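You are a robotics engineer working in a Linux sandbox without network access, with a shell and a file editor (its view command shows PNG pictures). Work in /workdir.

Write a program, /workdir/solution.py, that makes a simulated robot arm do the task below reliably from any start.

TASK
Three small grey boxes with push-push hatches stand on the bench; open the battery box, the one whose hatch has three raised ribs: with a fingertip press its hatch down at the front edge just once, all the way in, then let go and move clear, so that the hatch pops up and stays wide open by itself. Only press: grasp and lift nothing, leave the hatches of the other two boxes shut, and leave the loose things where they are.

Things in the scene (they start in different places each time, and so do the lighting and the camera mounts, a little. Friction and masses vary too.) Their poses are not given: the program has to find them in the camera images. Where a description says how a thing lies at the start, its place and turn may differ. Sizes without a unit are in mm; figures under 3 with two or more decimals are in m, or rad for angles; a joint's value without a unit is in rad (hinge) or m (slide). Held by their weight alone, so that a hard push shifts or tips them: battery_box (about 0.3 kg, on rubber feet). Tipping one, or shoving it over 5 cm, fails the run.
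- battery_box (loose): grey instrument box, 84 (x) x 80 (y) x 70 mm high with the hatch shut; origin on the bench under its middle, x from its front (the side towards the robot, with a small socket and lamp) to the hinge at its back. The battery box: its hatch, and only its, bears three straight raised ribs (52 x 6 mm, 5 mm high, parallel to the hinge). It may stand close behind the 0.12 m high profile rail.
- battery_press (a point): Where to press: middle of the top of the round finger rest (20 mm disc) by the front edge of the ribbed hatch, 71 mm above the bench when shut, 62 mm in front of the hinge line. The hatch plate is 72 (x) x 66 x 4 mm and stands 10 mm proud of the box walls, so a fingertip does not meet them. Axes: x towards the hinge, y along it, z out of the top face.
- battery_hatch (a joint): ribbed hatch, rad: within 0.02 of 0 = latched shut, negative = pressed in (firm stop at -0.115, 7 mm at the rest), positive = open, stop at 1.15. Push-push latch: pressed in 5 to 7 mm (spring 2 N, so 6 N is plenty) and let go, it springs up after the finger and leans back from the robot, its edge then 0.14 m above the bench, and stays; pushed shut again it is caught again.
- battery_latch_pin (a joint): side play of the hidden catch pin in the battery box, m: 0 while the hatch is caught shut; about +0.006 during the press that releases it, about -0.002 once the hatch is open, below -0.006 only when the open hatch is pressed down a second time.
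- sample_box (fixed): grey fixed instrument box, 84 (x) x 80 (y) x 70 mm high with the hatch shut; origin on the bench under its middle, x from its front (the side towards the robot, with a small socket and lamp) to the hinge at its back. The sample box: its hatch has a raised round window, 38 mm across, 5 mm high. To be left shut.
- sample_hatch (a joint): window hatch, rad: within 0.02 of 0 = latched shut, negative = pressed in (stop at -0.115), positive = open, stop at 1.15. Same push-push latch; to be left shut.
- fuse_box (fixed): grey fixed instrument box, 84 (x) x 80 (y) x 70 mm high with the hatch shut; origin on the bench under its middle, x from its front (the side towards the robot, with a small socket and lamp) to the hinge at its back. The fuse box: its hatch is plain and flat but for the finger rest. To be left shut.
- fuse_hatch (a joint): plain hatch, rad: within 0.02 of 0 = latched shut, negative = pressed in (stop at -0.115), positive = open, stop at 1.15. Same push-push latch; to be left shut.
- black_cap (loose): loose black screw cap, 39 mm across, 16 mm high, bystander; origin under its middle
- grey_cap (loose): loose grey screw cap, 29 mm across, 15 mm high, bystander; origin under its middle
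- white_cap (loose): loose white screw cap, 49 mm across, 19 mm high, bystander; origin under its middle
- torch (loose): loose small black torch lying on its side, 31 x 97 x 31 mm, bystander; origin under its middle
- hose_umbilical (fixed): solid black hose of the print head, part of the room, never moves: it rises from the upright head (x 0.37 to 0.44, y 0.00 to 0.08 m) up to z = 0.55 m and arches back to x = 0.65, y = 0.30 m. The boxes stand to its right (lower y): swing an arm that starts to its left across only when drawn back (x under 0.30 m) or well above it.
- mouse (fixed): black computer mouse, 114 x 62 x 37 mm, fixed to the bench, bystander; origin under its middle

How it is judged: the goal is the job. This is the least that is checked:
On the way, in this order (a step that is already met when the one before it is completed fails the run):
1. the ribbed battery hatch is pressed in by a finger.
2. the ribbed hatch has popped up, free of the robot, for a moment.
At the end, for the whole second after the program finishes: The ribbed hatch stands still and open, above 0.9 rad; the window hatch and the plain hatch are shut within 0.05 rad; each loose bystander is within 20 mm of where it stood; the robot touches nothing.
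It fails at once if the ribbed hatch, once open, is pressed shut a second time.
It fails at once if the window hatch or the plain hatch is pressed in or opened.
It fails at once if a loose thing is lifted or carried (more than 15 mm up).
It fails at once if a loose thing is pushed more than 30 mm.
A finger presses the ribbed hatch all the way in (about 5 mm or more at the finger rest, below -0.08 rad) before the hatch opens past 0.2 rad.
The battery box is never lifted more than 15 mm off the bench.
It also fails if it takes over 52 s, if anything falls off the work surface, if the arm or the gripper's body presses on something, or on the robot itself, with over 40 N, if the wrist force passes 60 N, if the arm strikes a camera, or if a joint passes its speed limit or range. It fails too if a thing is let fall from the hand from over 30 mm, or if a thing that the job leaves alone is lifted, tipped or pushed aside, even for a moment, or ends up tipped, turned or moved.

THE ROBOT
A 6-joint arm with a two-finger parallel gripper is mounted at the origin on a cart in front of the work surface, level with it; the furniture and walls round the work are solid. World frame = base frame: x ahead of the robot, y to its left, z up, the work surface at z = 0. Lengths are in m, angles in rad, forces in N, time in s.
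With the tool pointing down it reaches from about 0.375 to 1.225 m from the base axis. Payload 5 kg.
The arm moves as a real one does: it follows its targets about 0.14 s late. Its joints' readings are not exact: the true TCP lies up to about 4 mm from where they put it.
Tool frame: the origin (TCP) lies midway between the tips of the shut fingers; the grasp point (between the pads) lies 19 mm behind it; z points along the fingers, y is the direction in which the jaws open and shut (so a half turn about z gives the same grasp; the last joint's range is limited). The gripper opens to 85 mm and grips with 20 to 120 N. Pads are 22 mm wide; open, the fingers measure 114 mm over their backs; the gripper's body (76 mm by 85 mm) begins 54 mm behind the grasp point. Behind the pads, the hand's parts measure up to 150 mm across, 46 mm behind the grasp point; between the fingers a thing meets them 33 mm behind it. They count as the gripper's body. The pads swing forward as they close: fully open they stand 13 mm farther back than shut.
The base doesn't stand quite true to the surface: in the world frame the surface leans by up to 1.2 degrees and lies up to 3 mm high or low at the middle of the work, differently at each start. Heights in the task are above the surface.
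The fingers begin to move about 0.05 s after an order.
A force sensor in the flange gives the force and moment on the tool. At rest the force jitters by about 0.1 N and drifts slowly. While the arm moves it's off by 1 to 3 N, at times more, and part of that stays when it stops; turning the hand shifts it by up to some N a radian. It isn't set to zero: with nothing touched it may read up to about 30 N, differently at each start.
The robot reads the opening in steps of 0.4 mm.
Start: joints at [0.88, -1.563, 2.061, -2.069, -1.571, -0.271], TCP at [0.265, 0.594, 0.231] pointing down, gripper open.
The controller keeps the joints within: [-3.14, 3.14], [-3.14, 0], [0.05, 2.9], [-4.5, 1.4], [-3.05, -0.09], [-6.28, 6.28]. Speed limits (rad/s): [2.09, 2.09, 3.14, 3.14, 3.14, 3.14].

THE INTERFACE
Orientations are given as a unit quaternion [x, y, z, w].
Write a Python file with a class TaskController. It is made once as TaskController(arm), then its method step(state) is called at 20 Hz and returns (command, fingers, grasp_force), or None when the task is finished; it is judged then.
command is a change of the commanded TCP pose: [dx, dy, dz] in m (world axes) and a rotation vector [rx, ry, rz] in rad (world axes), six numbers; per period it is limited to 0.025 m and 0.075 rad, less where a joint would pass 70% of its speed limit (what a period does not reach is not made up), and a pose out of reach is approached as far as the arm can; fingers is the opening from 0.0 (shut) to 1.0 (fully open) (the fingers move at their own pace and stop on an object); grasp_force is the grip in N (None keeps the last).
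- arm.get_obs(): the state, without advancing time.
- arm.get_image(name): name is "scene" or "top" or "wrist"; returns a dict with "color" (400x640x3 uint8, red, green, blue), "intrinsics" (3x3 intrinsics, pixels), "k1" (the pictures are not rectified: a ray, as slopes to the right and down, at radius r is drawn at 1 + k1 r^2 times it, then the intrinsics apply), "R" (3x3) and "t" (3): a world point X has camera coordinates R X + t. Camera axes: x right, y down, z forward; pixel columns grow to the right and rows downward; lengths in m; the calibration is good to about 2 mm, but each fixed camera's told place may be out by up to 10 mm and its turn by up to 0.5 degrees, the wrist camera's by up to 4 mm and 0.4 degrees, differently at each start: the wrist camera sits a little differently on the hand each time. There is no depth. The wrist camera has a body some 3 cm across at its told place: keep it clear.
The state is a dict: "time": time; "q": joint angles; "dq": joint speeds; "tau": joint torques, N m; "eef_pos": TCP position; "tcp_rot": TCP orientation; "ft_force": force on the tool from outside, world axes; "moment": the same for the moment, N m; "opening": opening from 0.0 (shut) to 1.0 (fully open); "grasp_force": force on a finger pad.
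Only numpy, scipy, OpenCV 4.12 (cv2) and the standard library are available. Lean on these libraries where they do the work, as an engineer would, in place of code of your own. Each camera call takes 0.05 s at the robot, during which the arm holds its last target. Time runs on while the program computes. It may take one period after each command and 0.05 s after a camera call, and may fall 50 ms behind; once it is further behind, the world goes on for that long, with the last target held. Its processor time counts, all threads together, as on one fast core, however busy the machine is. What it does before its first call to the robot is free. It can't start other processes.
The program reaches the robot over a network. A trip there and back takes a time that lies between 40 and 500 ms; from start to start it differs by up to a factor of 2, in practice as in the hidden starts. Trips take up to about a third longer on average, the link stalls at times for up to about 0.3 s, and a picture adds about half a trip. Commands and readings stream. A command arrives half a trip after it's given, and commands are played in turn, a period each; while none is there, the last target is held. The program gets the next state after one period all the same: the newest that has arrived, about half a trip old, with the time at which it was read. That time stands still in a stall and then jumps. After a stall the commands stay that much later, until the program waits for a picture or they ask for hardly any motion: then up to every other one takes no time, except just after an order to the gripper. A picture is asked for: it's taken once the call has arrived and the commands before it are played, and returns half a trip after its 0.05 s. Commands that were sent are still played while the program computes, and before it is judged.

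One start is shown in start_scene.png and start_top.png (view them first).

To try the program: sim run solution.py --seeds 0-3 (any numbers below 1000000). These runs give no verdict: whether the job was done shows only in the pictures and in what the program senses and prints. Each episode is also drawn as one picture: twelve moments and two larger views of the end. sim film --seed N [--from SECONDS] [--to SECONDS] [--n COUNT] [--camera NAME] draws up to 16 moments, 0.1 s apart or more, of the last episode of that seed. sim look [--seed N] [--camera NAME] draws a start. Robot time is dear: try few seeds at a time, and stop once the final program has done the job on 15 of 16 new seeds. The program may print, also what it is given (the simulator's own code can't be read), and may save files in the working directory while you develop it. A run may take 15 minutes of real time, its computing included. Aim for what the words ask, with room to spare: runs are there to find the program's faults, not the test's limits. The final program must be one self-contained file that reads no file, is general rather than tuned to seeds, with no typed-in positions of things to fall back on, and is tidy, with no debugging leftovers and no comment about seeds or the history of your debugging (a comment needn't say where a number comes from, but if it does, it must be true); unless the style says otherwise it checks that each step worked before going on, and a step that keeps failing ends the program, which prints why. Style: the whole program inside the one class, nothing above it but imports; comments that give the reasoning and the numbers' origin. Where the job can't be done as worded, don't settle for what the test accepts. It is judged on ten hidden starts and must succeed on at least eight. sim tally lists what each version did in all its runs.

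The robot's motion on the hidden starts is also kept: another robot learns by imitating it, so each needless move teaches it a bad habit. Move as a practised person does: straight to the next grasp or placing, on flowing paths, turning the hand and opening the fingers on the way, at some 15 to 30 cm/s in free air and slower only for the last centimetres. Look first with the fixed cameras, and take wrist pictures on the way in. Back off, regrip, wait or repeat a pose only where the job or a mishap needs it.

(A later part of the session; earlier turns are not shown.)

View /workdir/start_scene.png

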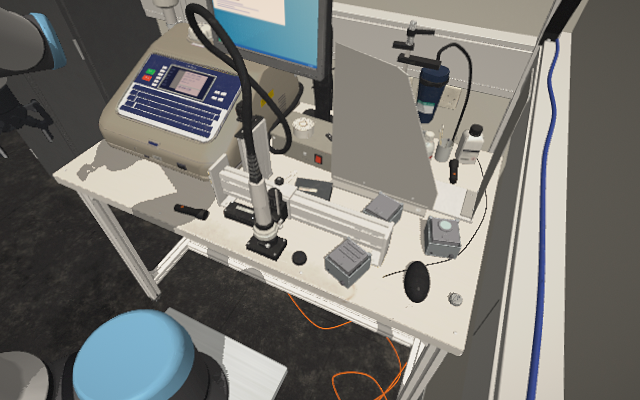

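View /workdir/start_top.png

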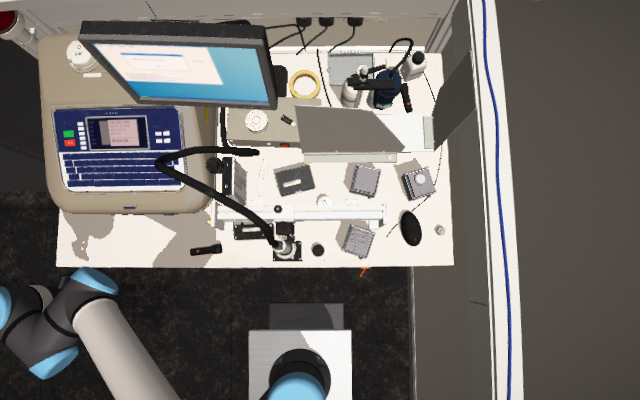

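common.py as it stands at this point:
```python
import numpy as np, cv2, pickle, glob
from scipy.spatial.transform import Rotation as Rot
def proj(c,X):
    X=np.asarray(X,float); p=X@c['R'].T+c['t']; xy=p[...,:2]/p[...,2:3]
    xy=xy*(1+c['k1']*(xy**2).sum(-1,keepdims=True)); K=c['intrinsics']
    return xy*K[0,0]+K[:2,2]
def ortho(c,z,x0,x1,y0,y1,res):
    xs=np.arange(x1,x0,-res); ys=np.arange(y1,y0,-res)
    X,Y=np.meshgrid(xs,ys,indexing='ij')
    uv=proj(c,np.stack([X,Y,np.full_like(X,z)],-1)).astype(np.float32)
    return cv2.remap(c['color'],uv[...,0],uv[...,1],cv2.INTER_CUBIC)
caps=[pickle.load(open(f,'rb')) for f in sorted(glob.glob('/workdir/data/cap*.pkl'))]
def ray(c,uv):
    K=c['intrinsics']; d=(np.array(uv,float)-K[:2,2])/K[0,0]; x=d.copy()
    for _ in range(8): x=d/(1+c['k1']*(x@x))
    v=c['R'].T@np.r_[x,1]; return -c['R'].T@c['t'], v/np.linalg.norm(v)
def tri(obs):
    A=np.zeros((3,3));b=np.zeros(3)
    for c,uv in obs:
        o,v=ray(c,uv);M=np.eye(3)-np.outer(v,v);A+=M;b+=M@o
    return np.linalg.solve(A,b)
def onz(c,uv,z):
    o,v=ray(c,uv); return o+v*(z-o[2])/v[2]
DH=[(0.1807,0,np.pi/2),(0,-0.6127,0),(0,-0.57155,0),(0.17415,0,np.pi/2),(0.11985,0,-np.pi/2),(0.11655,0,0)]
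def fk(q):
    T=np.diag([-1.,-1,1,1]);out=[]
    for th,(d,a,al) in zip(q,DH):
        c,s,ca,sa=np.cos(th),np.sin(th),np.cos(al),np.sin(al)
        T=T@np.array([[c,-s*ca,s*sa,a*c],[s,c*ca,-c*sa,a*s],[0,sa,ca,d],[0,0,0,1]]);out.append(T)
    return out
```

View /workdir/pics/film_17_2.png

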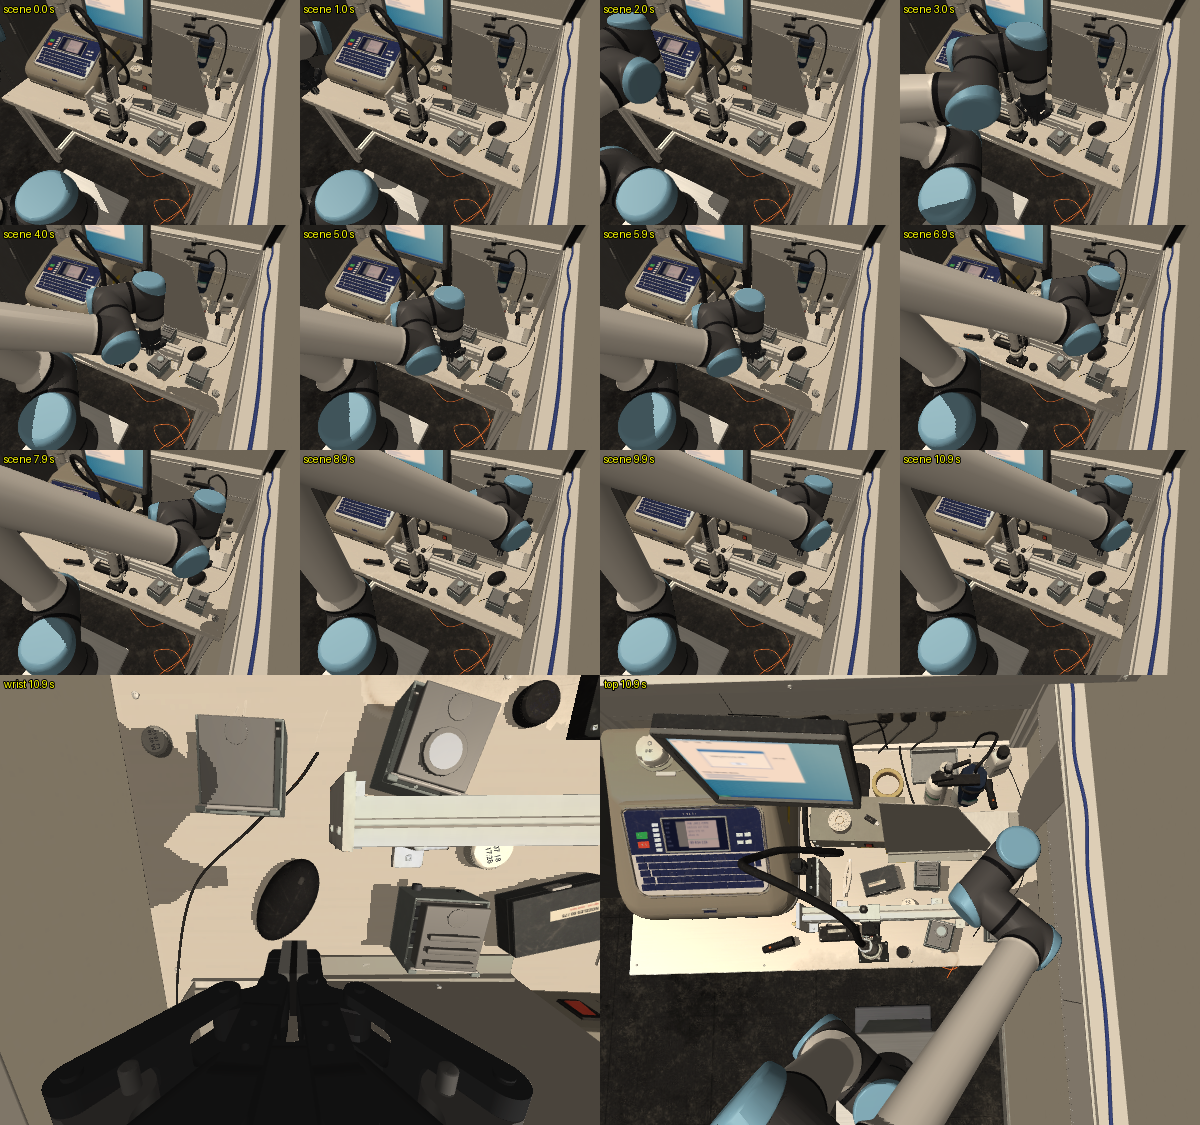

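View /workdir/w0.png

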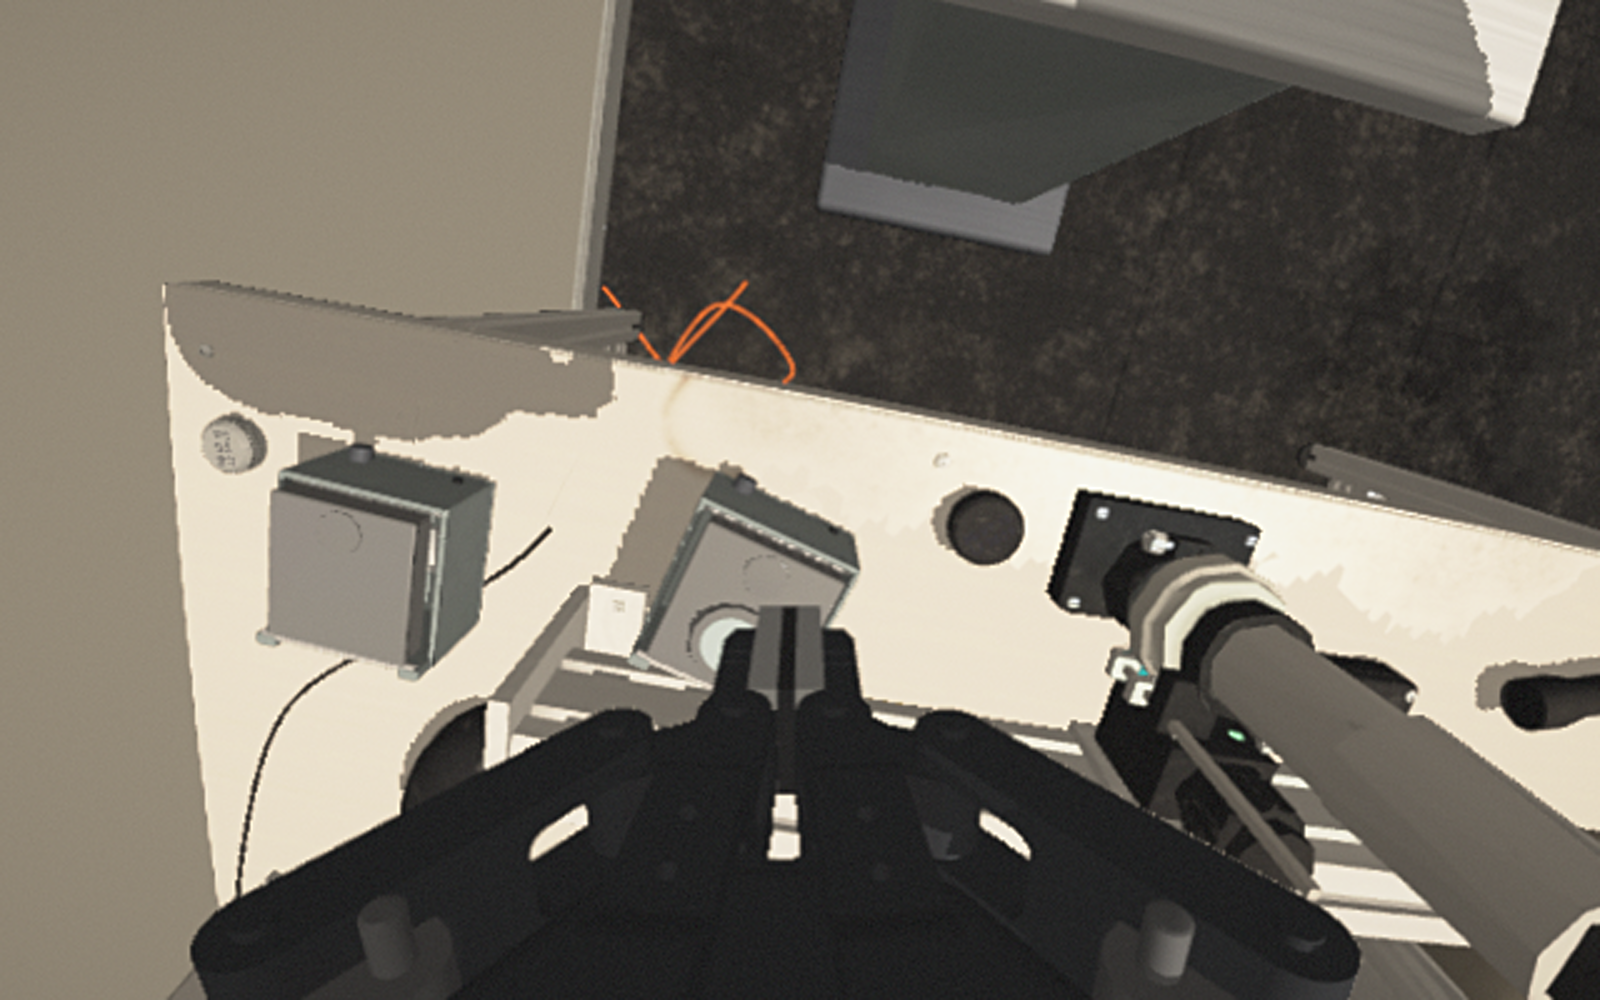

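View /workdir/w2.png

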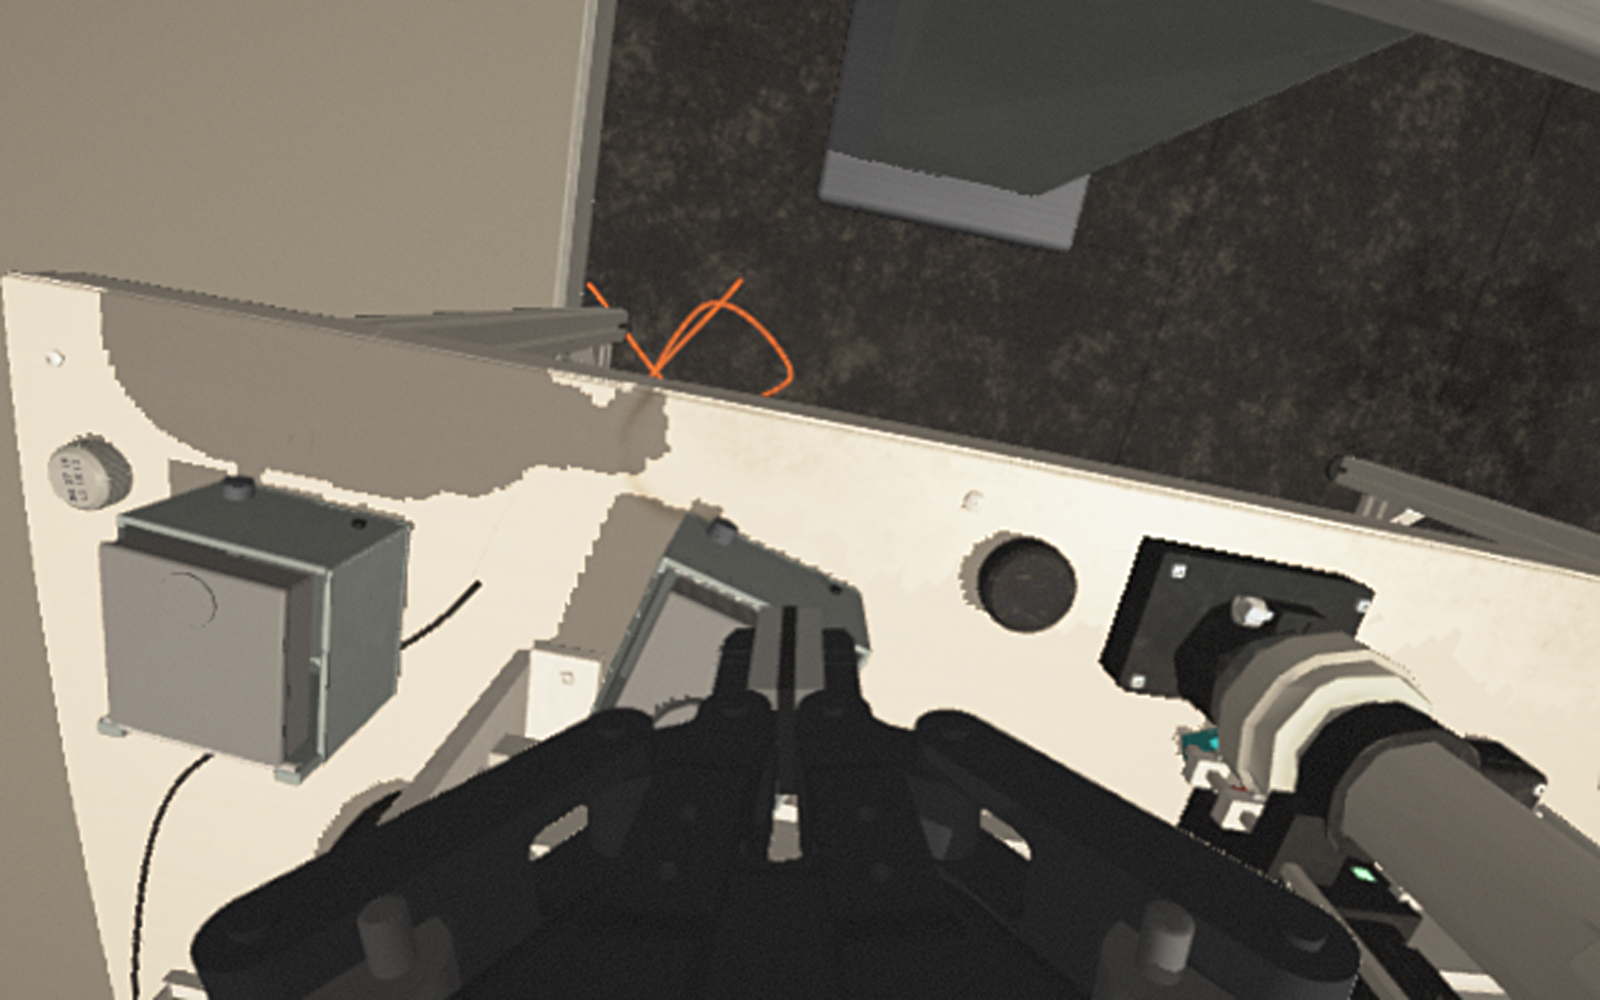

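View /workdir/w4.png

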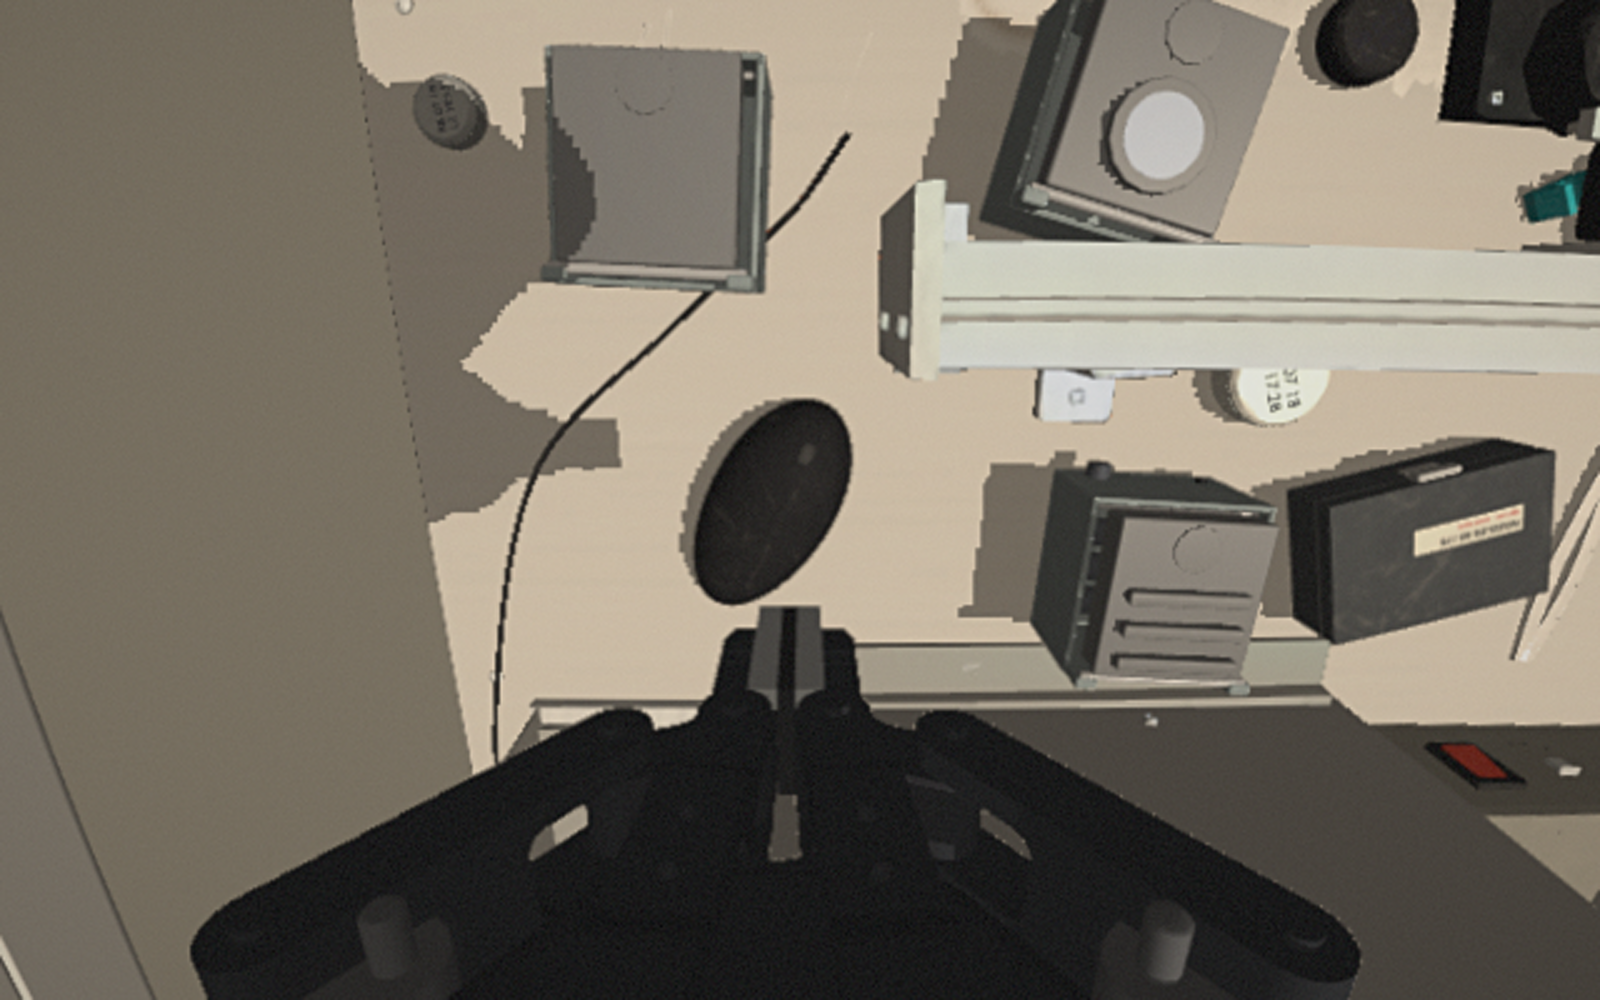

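```bash
cd /workdir; cat > v6.py <<'E'
from common import *
log,pics=pickle.load(open('data/exp.pkl','rb'))
ims=[]
for i,(x,y) in [(4,(0.625,-0.14)),(3,(0.625,-0.14)),(4,(0.45,-0.345)),(1,(0.45,-0.345)),(0,(0.45,-0.345)),(3,(0.44,-0.165))]:
    im=ortho(pics[i][0],0.07,x-.07,x+.07,y-.07,y+.07,0.00025)[:560,:560].copy()
    for k in range(0,560,40): cv2.line(im,(0,k),(10,k),(255,0,0));cv2.line(im,(k,0),(k,10),(255,0,0))
    ims.append(im)
cv2.imwrite('a.png',np.vstack([np.hstack(ims[:3]),np.hstack(ims[3:])])[...,::-1])
for i in range(5):
  c,st=pics[i];R=Rot.from_quat(st['tcp_rot']);print(proj(c,st['eef_pos']+R.apply([0.011,0,0])))
E
python3 v6.py
```

View /workdir/a.png

```text
[316.2665918 227.8324362]
[313.00484005 234.22145068]
[313.0099253  234.21300115]
[312.99744586 234.22882578]
[313.00938151 234.23325816]
```

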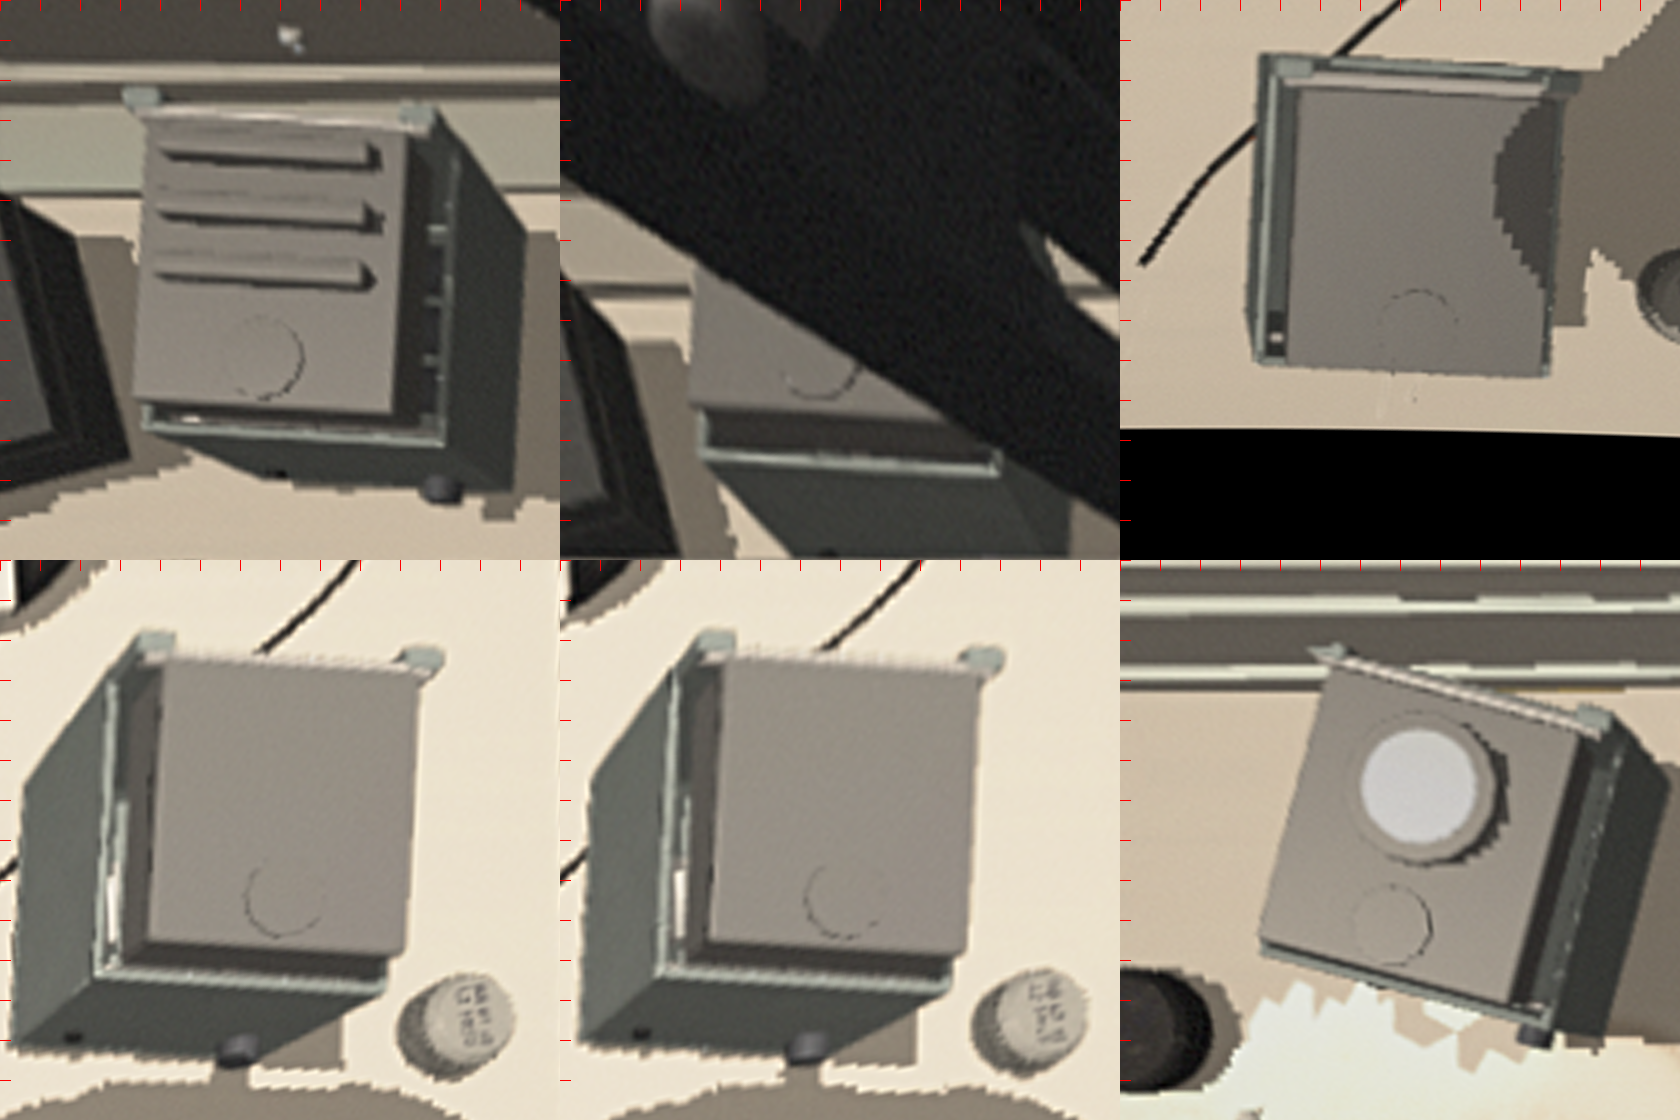

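```bash
cd /workdir; cat > det.py <<'E'
from common import *
import time
def plan_view(c,x,y,z,yaw,nx,ny,res):
    a,b=np.meshgrid(np.arange(-nx,nx+1)*res,np.arange(-ny,ny+1)*res,indexing='ij')
    X=x+a*np.cos(yaw)-b*np.sin(yaw);Y=y+a*np.sin(yaw)+b*np.cos(yaw)
    uv=proj(c,np.stack([X,Y,np.full_like(X,z)],-1)).astype(np.float32)
    return cv2.remap(c['g'],uv[...,0],uv[...,1],cv2.INTER_LINEAR,borderMode=cv2.BORDER_REPLICATE),X,Y
def prep(c): c['g']=np.log(cv2.cvtColor(c['color'],cv2.COLOR_RGB2GRAY).astype(np.float32)+10);return c
def sh(a,i,j): return np.roll(a,(-i,-j),(0,1))
def find(c):
    out=[];res=.003
    for yaw in np.radians(np.arange(-36,37,4)):
        g,X,Y=plan_view(c,.52,-.26,.06,yaw,100,100,res)
        ax=cv2.blur(g,(23,1));ay=cv2.blur(g,(1,23))
        ex=sh(ax,1,0)-sh(ax,-1,0);ey=sh(ay,0,1)-sh(ay,0,-1)
        f=lambda e:np.tanh(np.maximum(e,0)/.3)
        dx=lambda e:cv2.dilate(f(e),np.ones((3,1)));dy=lambda e:cv2.dilate(f(e),np.ones((1,3)))
        E=np.stack([sh(dx(ex),14,0),sh(dx(-ex),-14,0),sh(dy(ey),0,14),sh(dy(-ey),0,-14)])
        s=E.mean(0)+E.min(0)
        m=cv2.blur(g,(17,17));sd=np.sqrt(np.maximum(cv2.blur(g*g,(17,17))-m*m,0))
        s-=2*sd
        s[(abs(X-.52)>.17)|(abs(Y+.26)>.21)]=-9
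        out.append((s,X,Y,np.full_like(s,yaw),m))
    S,X,Y,W,M=[np.concatenate([o[k].ravel() for o in out]) for k in range(5)]
    r=[]
    for _ in range(5):
        i=S.argmax();r.append((X[i],Y[i],W[i],S[i],np.exp(M[i])));S[np.hypot(X-X[i],Y-Y[i])<.07]=-9
    return r
if __name__=='__main__':
  ims=[]
  for d in caps:
    t=time.time();r=find(prep(d['top']));print(round(time.time()-t,2),[(round(float(b[3]),2),int(b[4])) for b in r])
    im=ortho(d['top'],0.06,0.3,0.75,-0.5,0.1,0.00125)
    for k,(x,y,w,s,m) in enumerate(r[:4]):
        P=np.array([(1,1),(1,-1),(-1,-1),(-1,1)])*[.042,.04]@np.array([[np.cos(w),np.sin(w)],[-np.sin(w),np.cos(w)]])+[x,y]
        cv2.polylines(im,[np.int32(np.c_[.1-P[:,1],.75-P[:,0]]/.00125)],True,(255,0,0) if k<3 else (0,0,255))
    ims.append(im)
  cv2.imwrite('a.png',np.vstack([np.hstack(ims[i:i+4]) for i in range(0,16,4)])[...,::-1])
  cv2.imwrite('b.png',np.vstack([np.hstack([cv2.resize(d['wrist']['color'][235:325,170:470],None,fx=2,fy=2) for d in caps[i:i+2]]) for i in range(0,16,2)])[...,::-1])
E
python3 det.py
```

View /workdir/a.png

View /workdir/b.png

```text
0.24 [(1.59, 150), (1.41, 44), (1.34, 163), (1.24, 168), (0.46, 245)]
0.18 [(1.48, 152), (1.43, 41), (1.36, 150), (1.19, 173), (0.66, 240)]
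0.18 [(1.46, 170), (1.42, 167), (1.32, 44), (1.18, 179), (0.58, 252)]
0.2 [(1.45, 197), (1.44, 40), (1.4, 181), (1.07, 208), (0.56, 249)]
0.15 [(1.55, 166), (1.4, 42), (1.37, 189), (1.21, 178), (0.49, 248)]
0.14 [(1.4, 200), (1.38, 187), (1.37, 42), (1.32, 207), (0.86, 223)]
0.13 [(1.59, 178), (1.55, 155), (1.4, 173), (1.3, 42), (0.5, 248)]
0.13 [(1.48, 81), (1.43, 188), (1.26, 194), (0.91, 208), (0.64, 234)]
0.15 [(1.43, 42), (1.35, 208), (1.3, 208), (1.16, 202), (0.81, 249)]
0.14 [(1.44, 211), (1.38, 41), (1.31, 205), (1.29, 197), (0.57, 231)]
0.15 [(1.56, 64), (1.55, 170), (1.47, 179), (1.32, 179), (0.37, 246)]
0.22 [(1.67, 140), (1.65, 130), (1.35, 42), (1.24, 153), (0.35, 242)]
0.19 [(1.66, 167), (1.6, 156), (1.37, 39), (1.34, 179), (0.52, 252)]
0.14 [(1.44, 73), (1.42, 172), (1.24, 181), (1.14, 183), (0.64, 243)]
0.14 [(1.68, 162), (1.43, 40), (1.31, 172), (1.29, 168), (0.55, 249)]
0.13 [(1.52, 79), (1.4, 221), (1.25, 221), (1.09, 202), (0.46, 232)]
```

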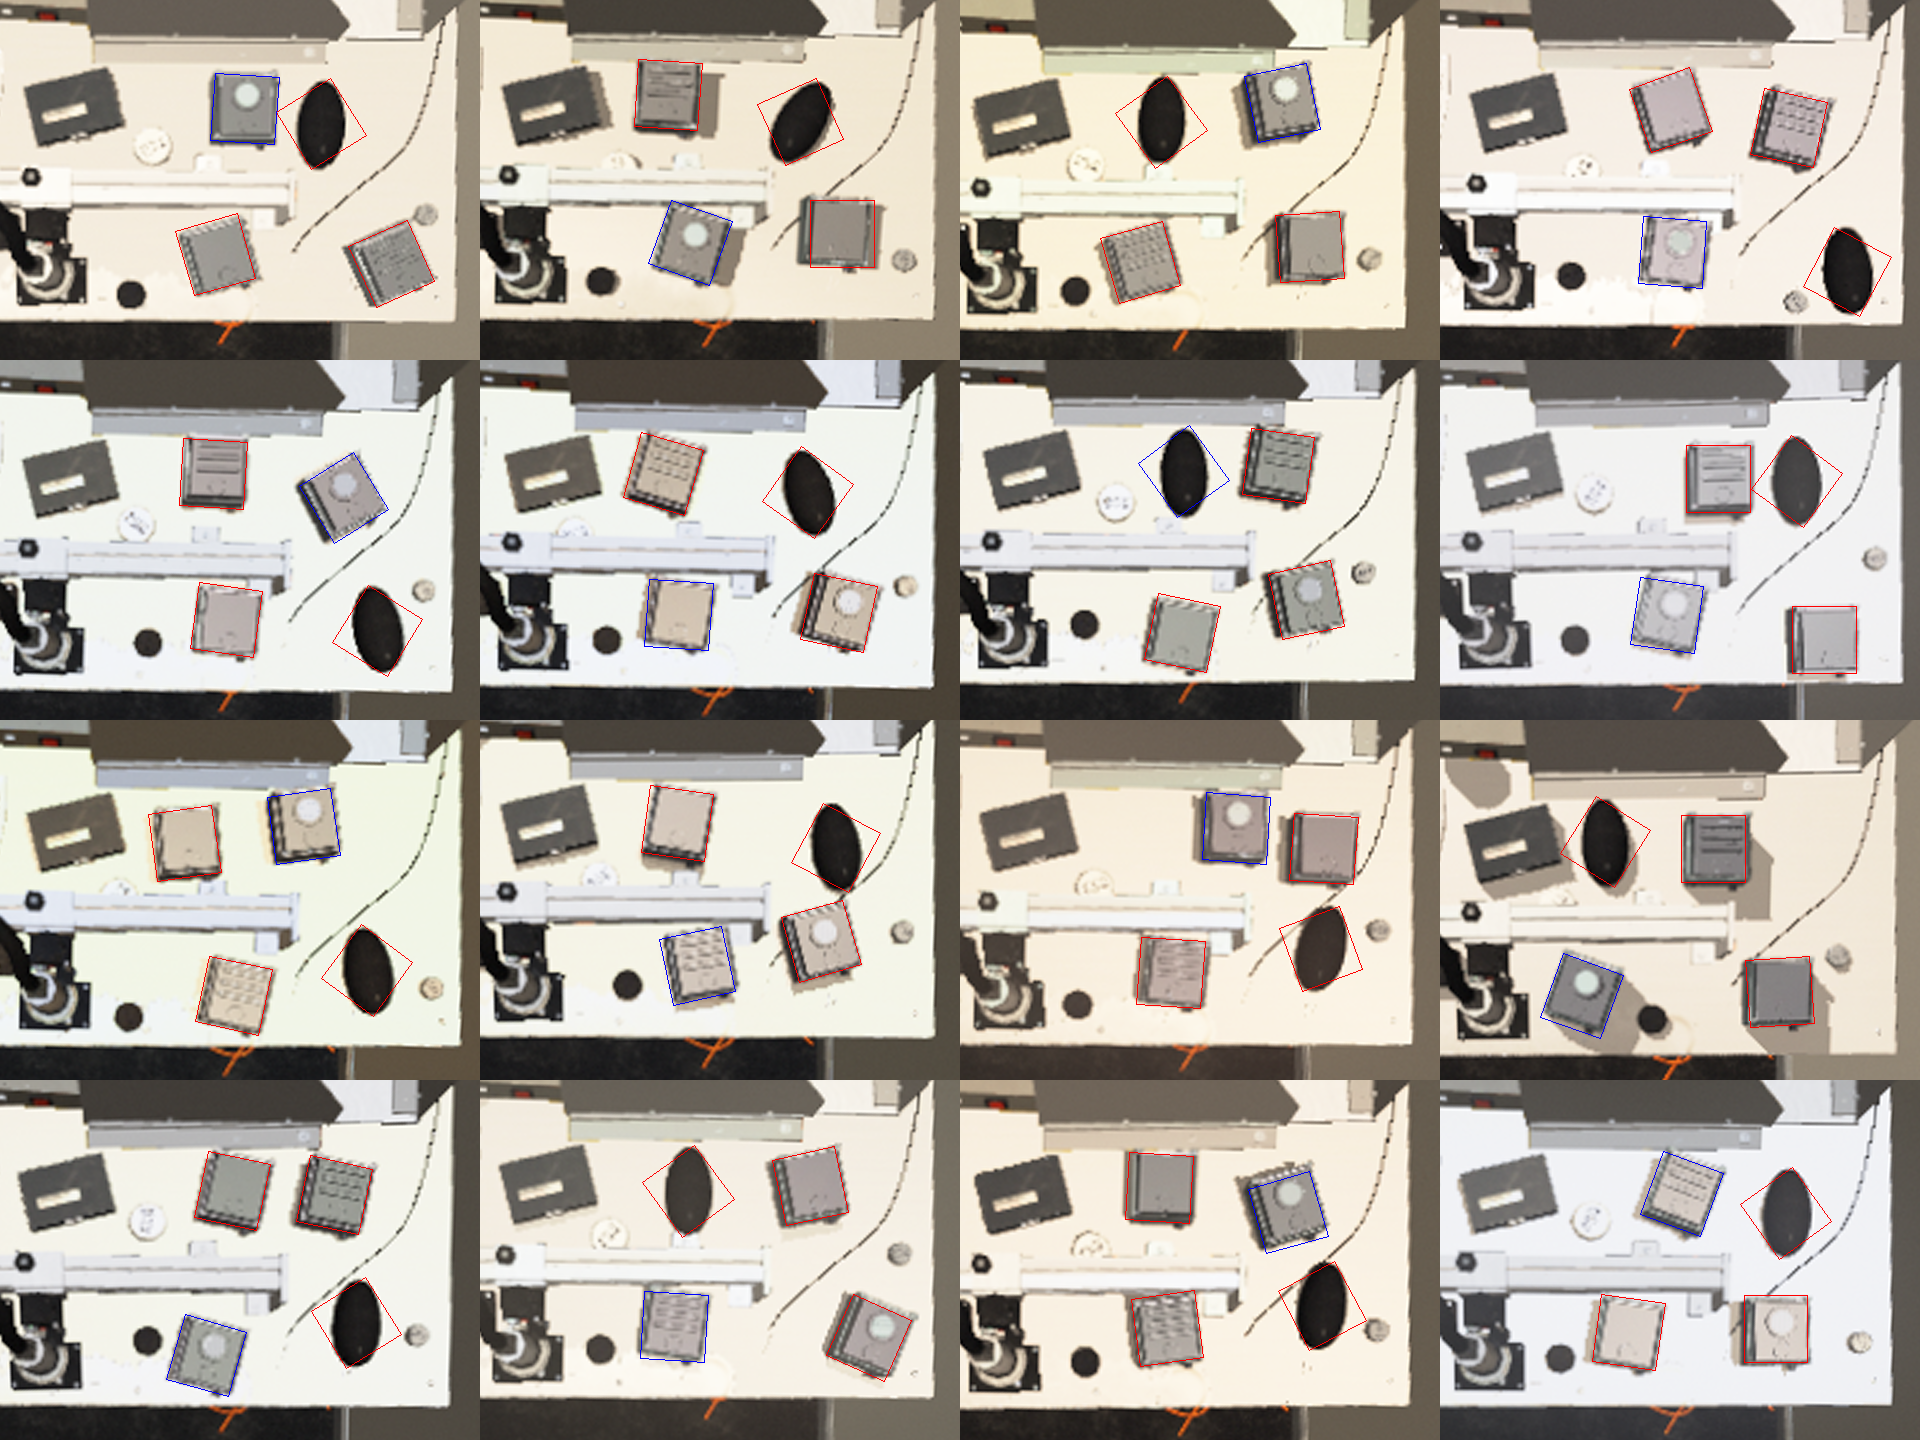

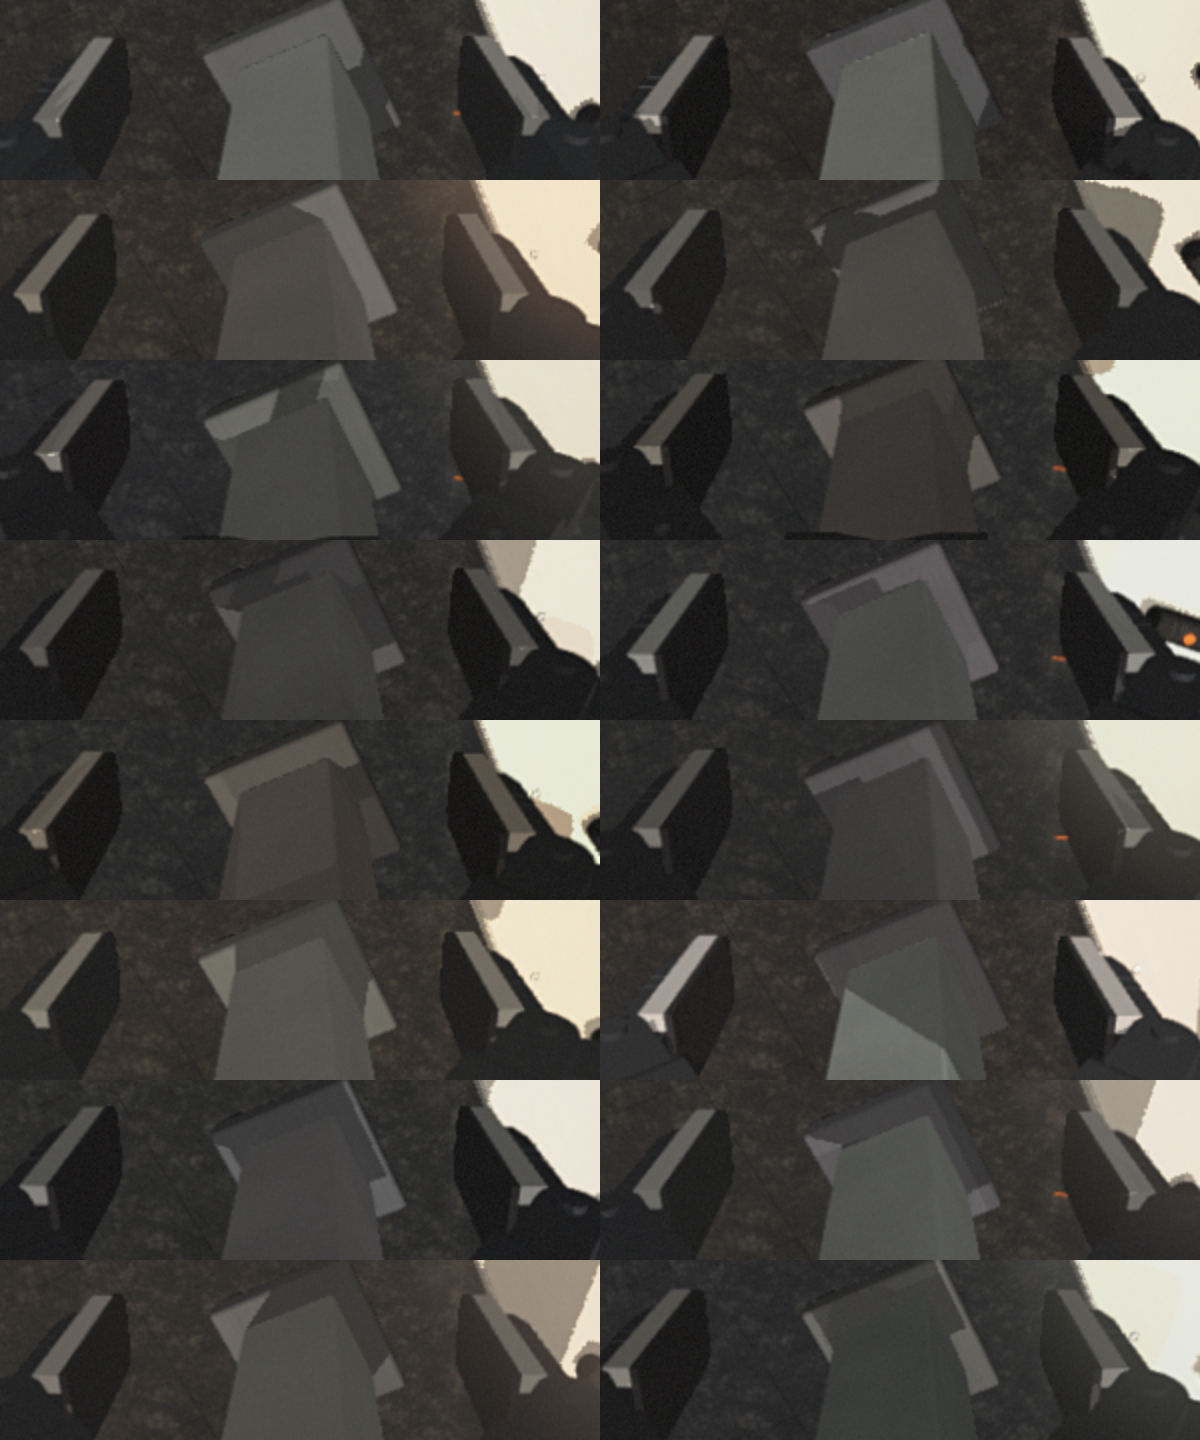

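```bash
cd /workdir; cat > det2.py <<'E'
from det import *
def ribs(c,x,y,yaw):
    best=(-9,);res=.0015
    for w in yaw+np.radians([-8,-4,0,4,8]):
        g,X,Y=plan_view(c,x,y,.072,w,50,40,res)
        a=cv2.blur(g,(15,1))
        v=np.minimum(np.maximum(sh(a,3,0),sh(a,4,0)),np.maximum(sh(a,-3,0),sh(a,-4,0)))-a
        v=cv2.dilate(v,np.ones((3,1)))
        V=np.stack([sh(v,i,j) for i in(-3,7,17) for j in(-8,8)])
        s=np.sort(V,0)[:3].mean(0)
        s[np.hypot(X-x,Y-y)>.025]=-9
        i=s.argmax();best=max(best,(s.flat[i],X.flat[i]-x,Y.flat[i]-y,w-yaw))
    return best
if __name__=='__main__':
  for k,d in enumerate(caps):
    r=[b for b in find(prep(d['top'])) if b[4]>100][:3];prep(d['scene']);t=time.time()
    o=sorted([(ribs(d['scene'],*b[:3]),ribs(d['top'],*b[:3])[0],b[:2]) for b in r],reverse=True)
    print(k,round(time.time()-t,2),' | '.join('%.3f %.3f (%.2f %.2f)'%(a[0],b,*p) for a,b,p in o),np.round(o[0][0][1:],3))
E
python3 det2.py
```

```text
0 0.05 0.297 0.045 (0.42 -0.39) | 0.008 0.005 (0.61 -0.21) | 0.006 0.010 (0.43 -0.17) [-0.011 -0.005  0.   ]
1 0.04 0.280 0.086 (0.63 -0.14) | 0.032 0.024 (0.45 -0.16) | 0.004 0.003 (0.46 -0.35) [-0.017  0.006  0.07 ]
2 0.04 0.273 0.071 (0.42 -0.13) | 0.027 0.050 (0.62 -0.30) | 0.015 0.003 (0.44 -0.34) [ 0.012 -0.02   0.07 ]
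3 0.04 0.332 0.185 (0.59 -0.34) | 0.017 0.025 (0.43 -0.19) | 0.004 0.007 (0.61 -0.19) [-0.003  0.006 -0.07 ]
4 0.04 0.253 0.103 (0.61 -0.17) | 0.020 0.022 (0.58 -0.33) | 0.003 0.010 (0.42 -0.18) [ 0.012 -0.004  0.07 ]
5 0.04 0.379 0.160 (0.61 -0.13) | 0.025 0.028 (0.43 -0.35) | 0.004 0.003 (0.43 -0.15) [ 0.005 -0.003 -0.07 ]
6 0.04 0.355 0.213 (0.62 -0.30) | 0.030 0.046 (0.45 -0.33) | 0.004 0.009 (0.41 -0.18) [-0.013 -0.003 -0.07 ]
7 0.05 0.294 0.078 (0.60 -0.25) | 0.036 0.015 (0.43 -0.18) | 0.005 0.002 (0.40 -0.38) [0.01  0.005 0.07 ]
8 0.04 0.259 0.047 (0.41 -0.19) | 0.003 0.004 (0.60 -0.13) | 0.002 0.027 (0.62 -0.28) [ 0.008 -0.005  0.   ]
9 0.04 0.455 0.135 (0.44 -0.17) | 0.019 0.024 (0.47 -0.33) | 0.009 0.021 (0.62 -0.15) [-0.01  -0.005  0.   ]
10 0.04 0.152 0.045 (0.43 -0.16) | 0.008 -0.001 (0.61 -0.25) | 0.005 0.002 (0.59 -0.36) [ 0.007 -0.007 -0.07 ]
11 0.04 0.346 0.238 (0.59 -0.24) | 0.038 0.032 (0.40 -0.08) | 0.004 0.004 (0.41 -0.32) [ 0.001 -0.009  0.07 ]
12 0.05 0.286 0.202 (0.61 -0.32) | 0.025 0.023 (0.41 -0.16) | 0.011 0.012 (0.61 -0.19) [ 0.006 -0.014  0.   ]
13 0.04 0.313 0.053 (0.44 -0.14) | 0.035 0.009 (0.43 -0.39) | 0.013 0.010 (0.62 -0.31) [-0.008 -0.005 -0.07 ]
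14 0.04 0.135 0.103 (0.44 -0.16) | 0.005 0.025 (0.58 -0.31) | 0.003 0.002 (0.61 -0.15) [-0.005 -0.005  0.   ]
15 0.05 0.372 0.170 (0.61 -0.20) | 0.032 0.016 (0.44 -0.32) | 0.002 0.014 (0.43 -0.14) [-0.007 -0.015 -0.07 ]
```

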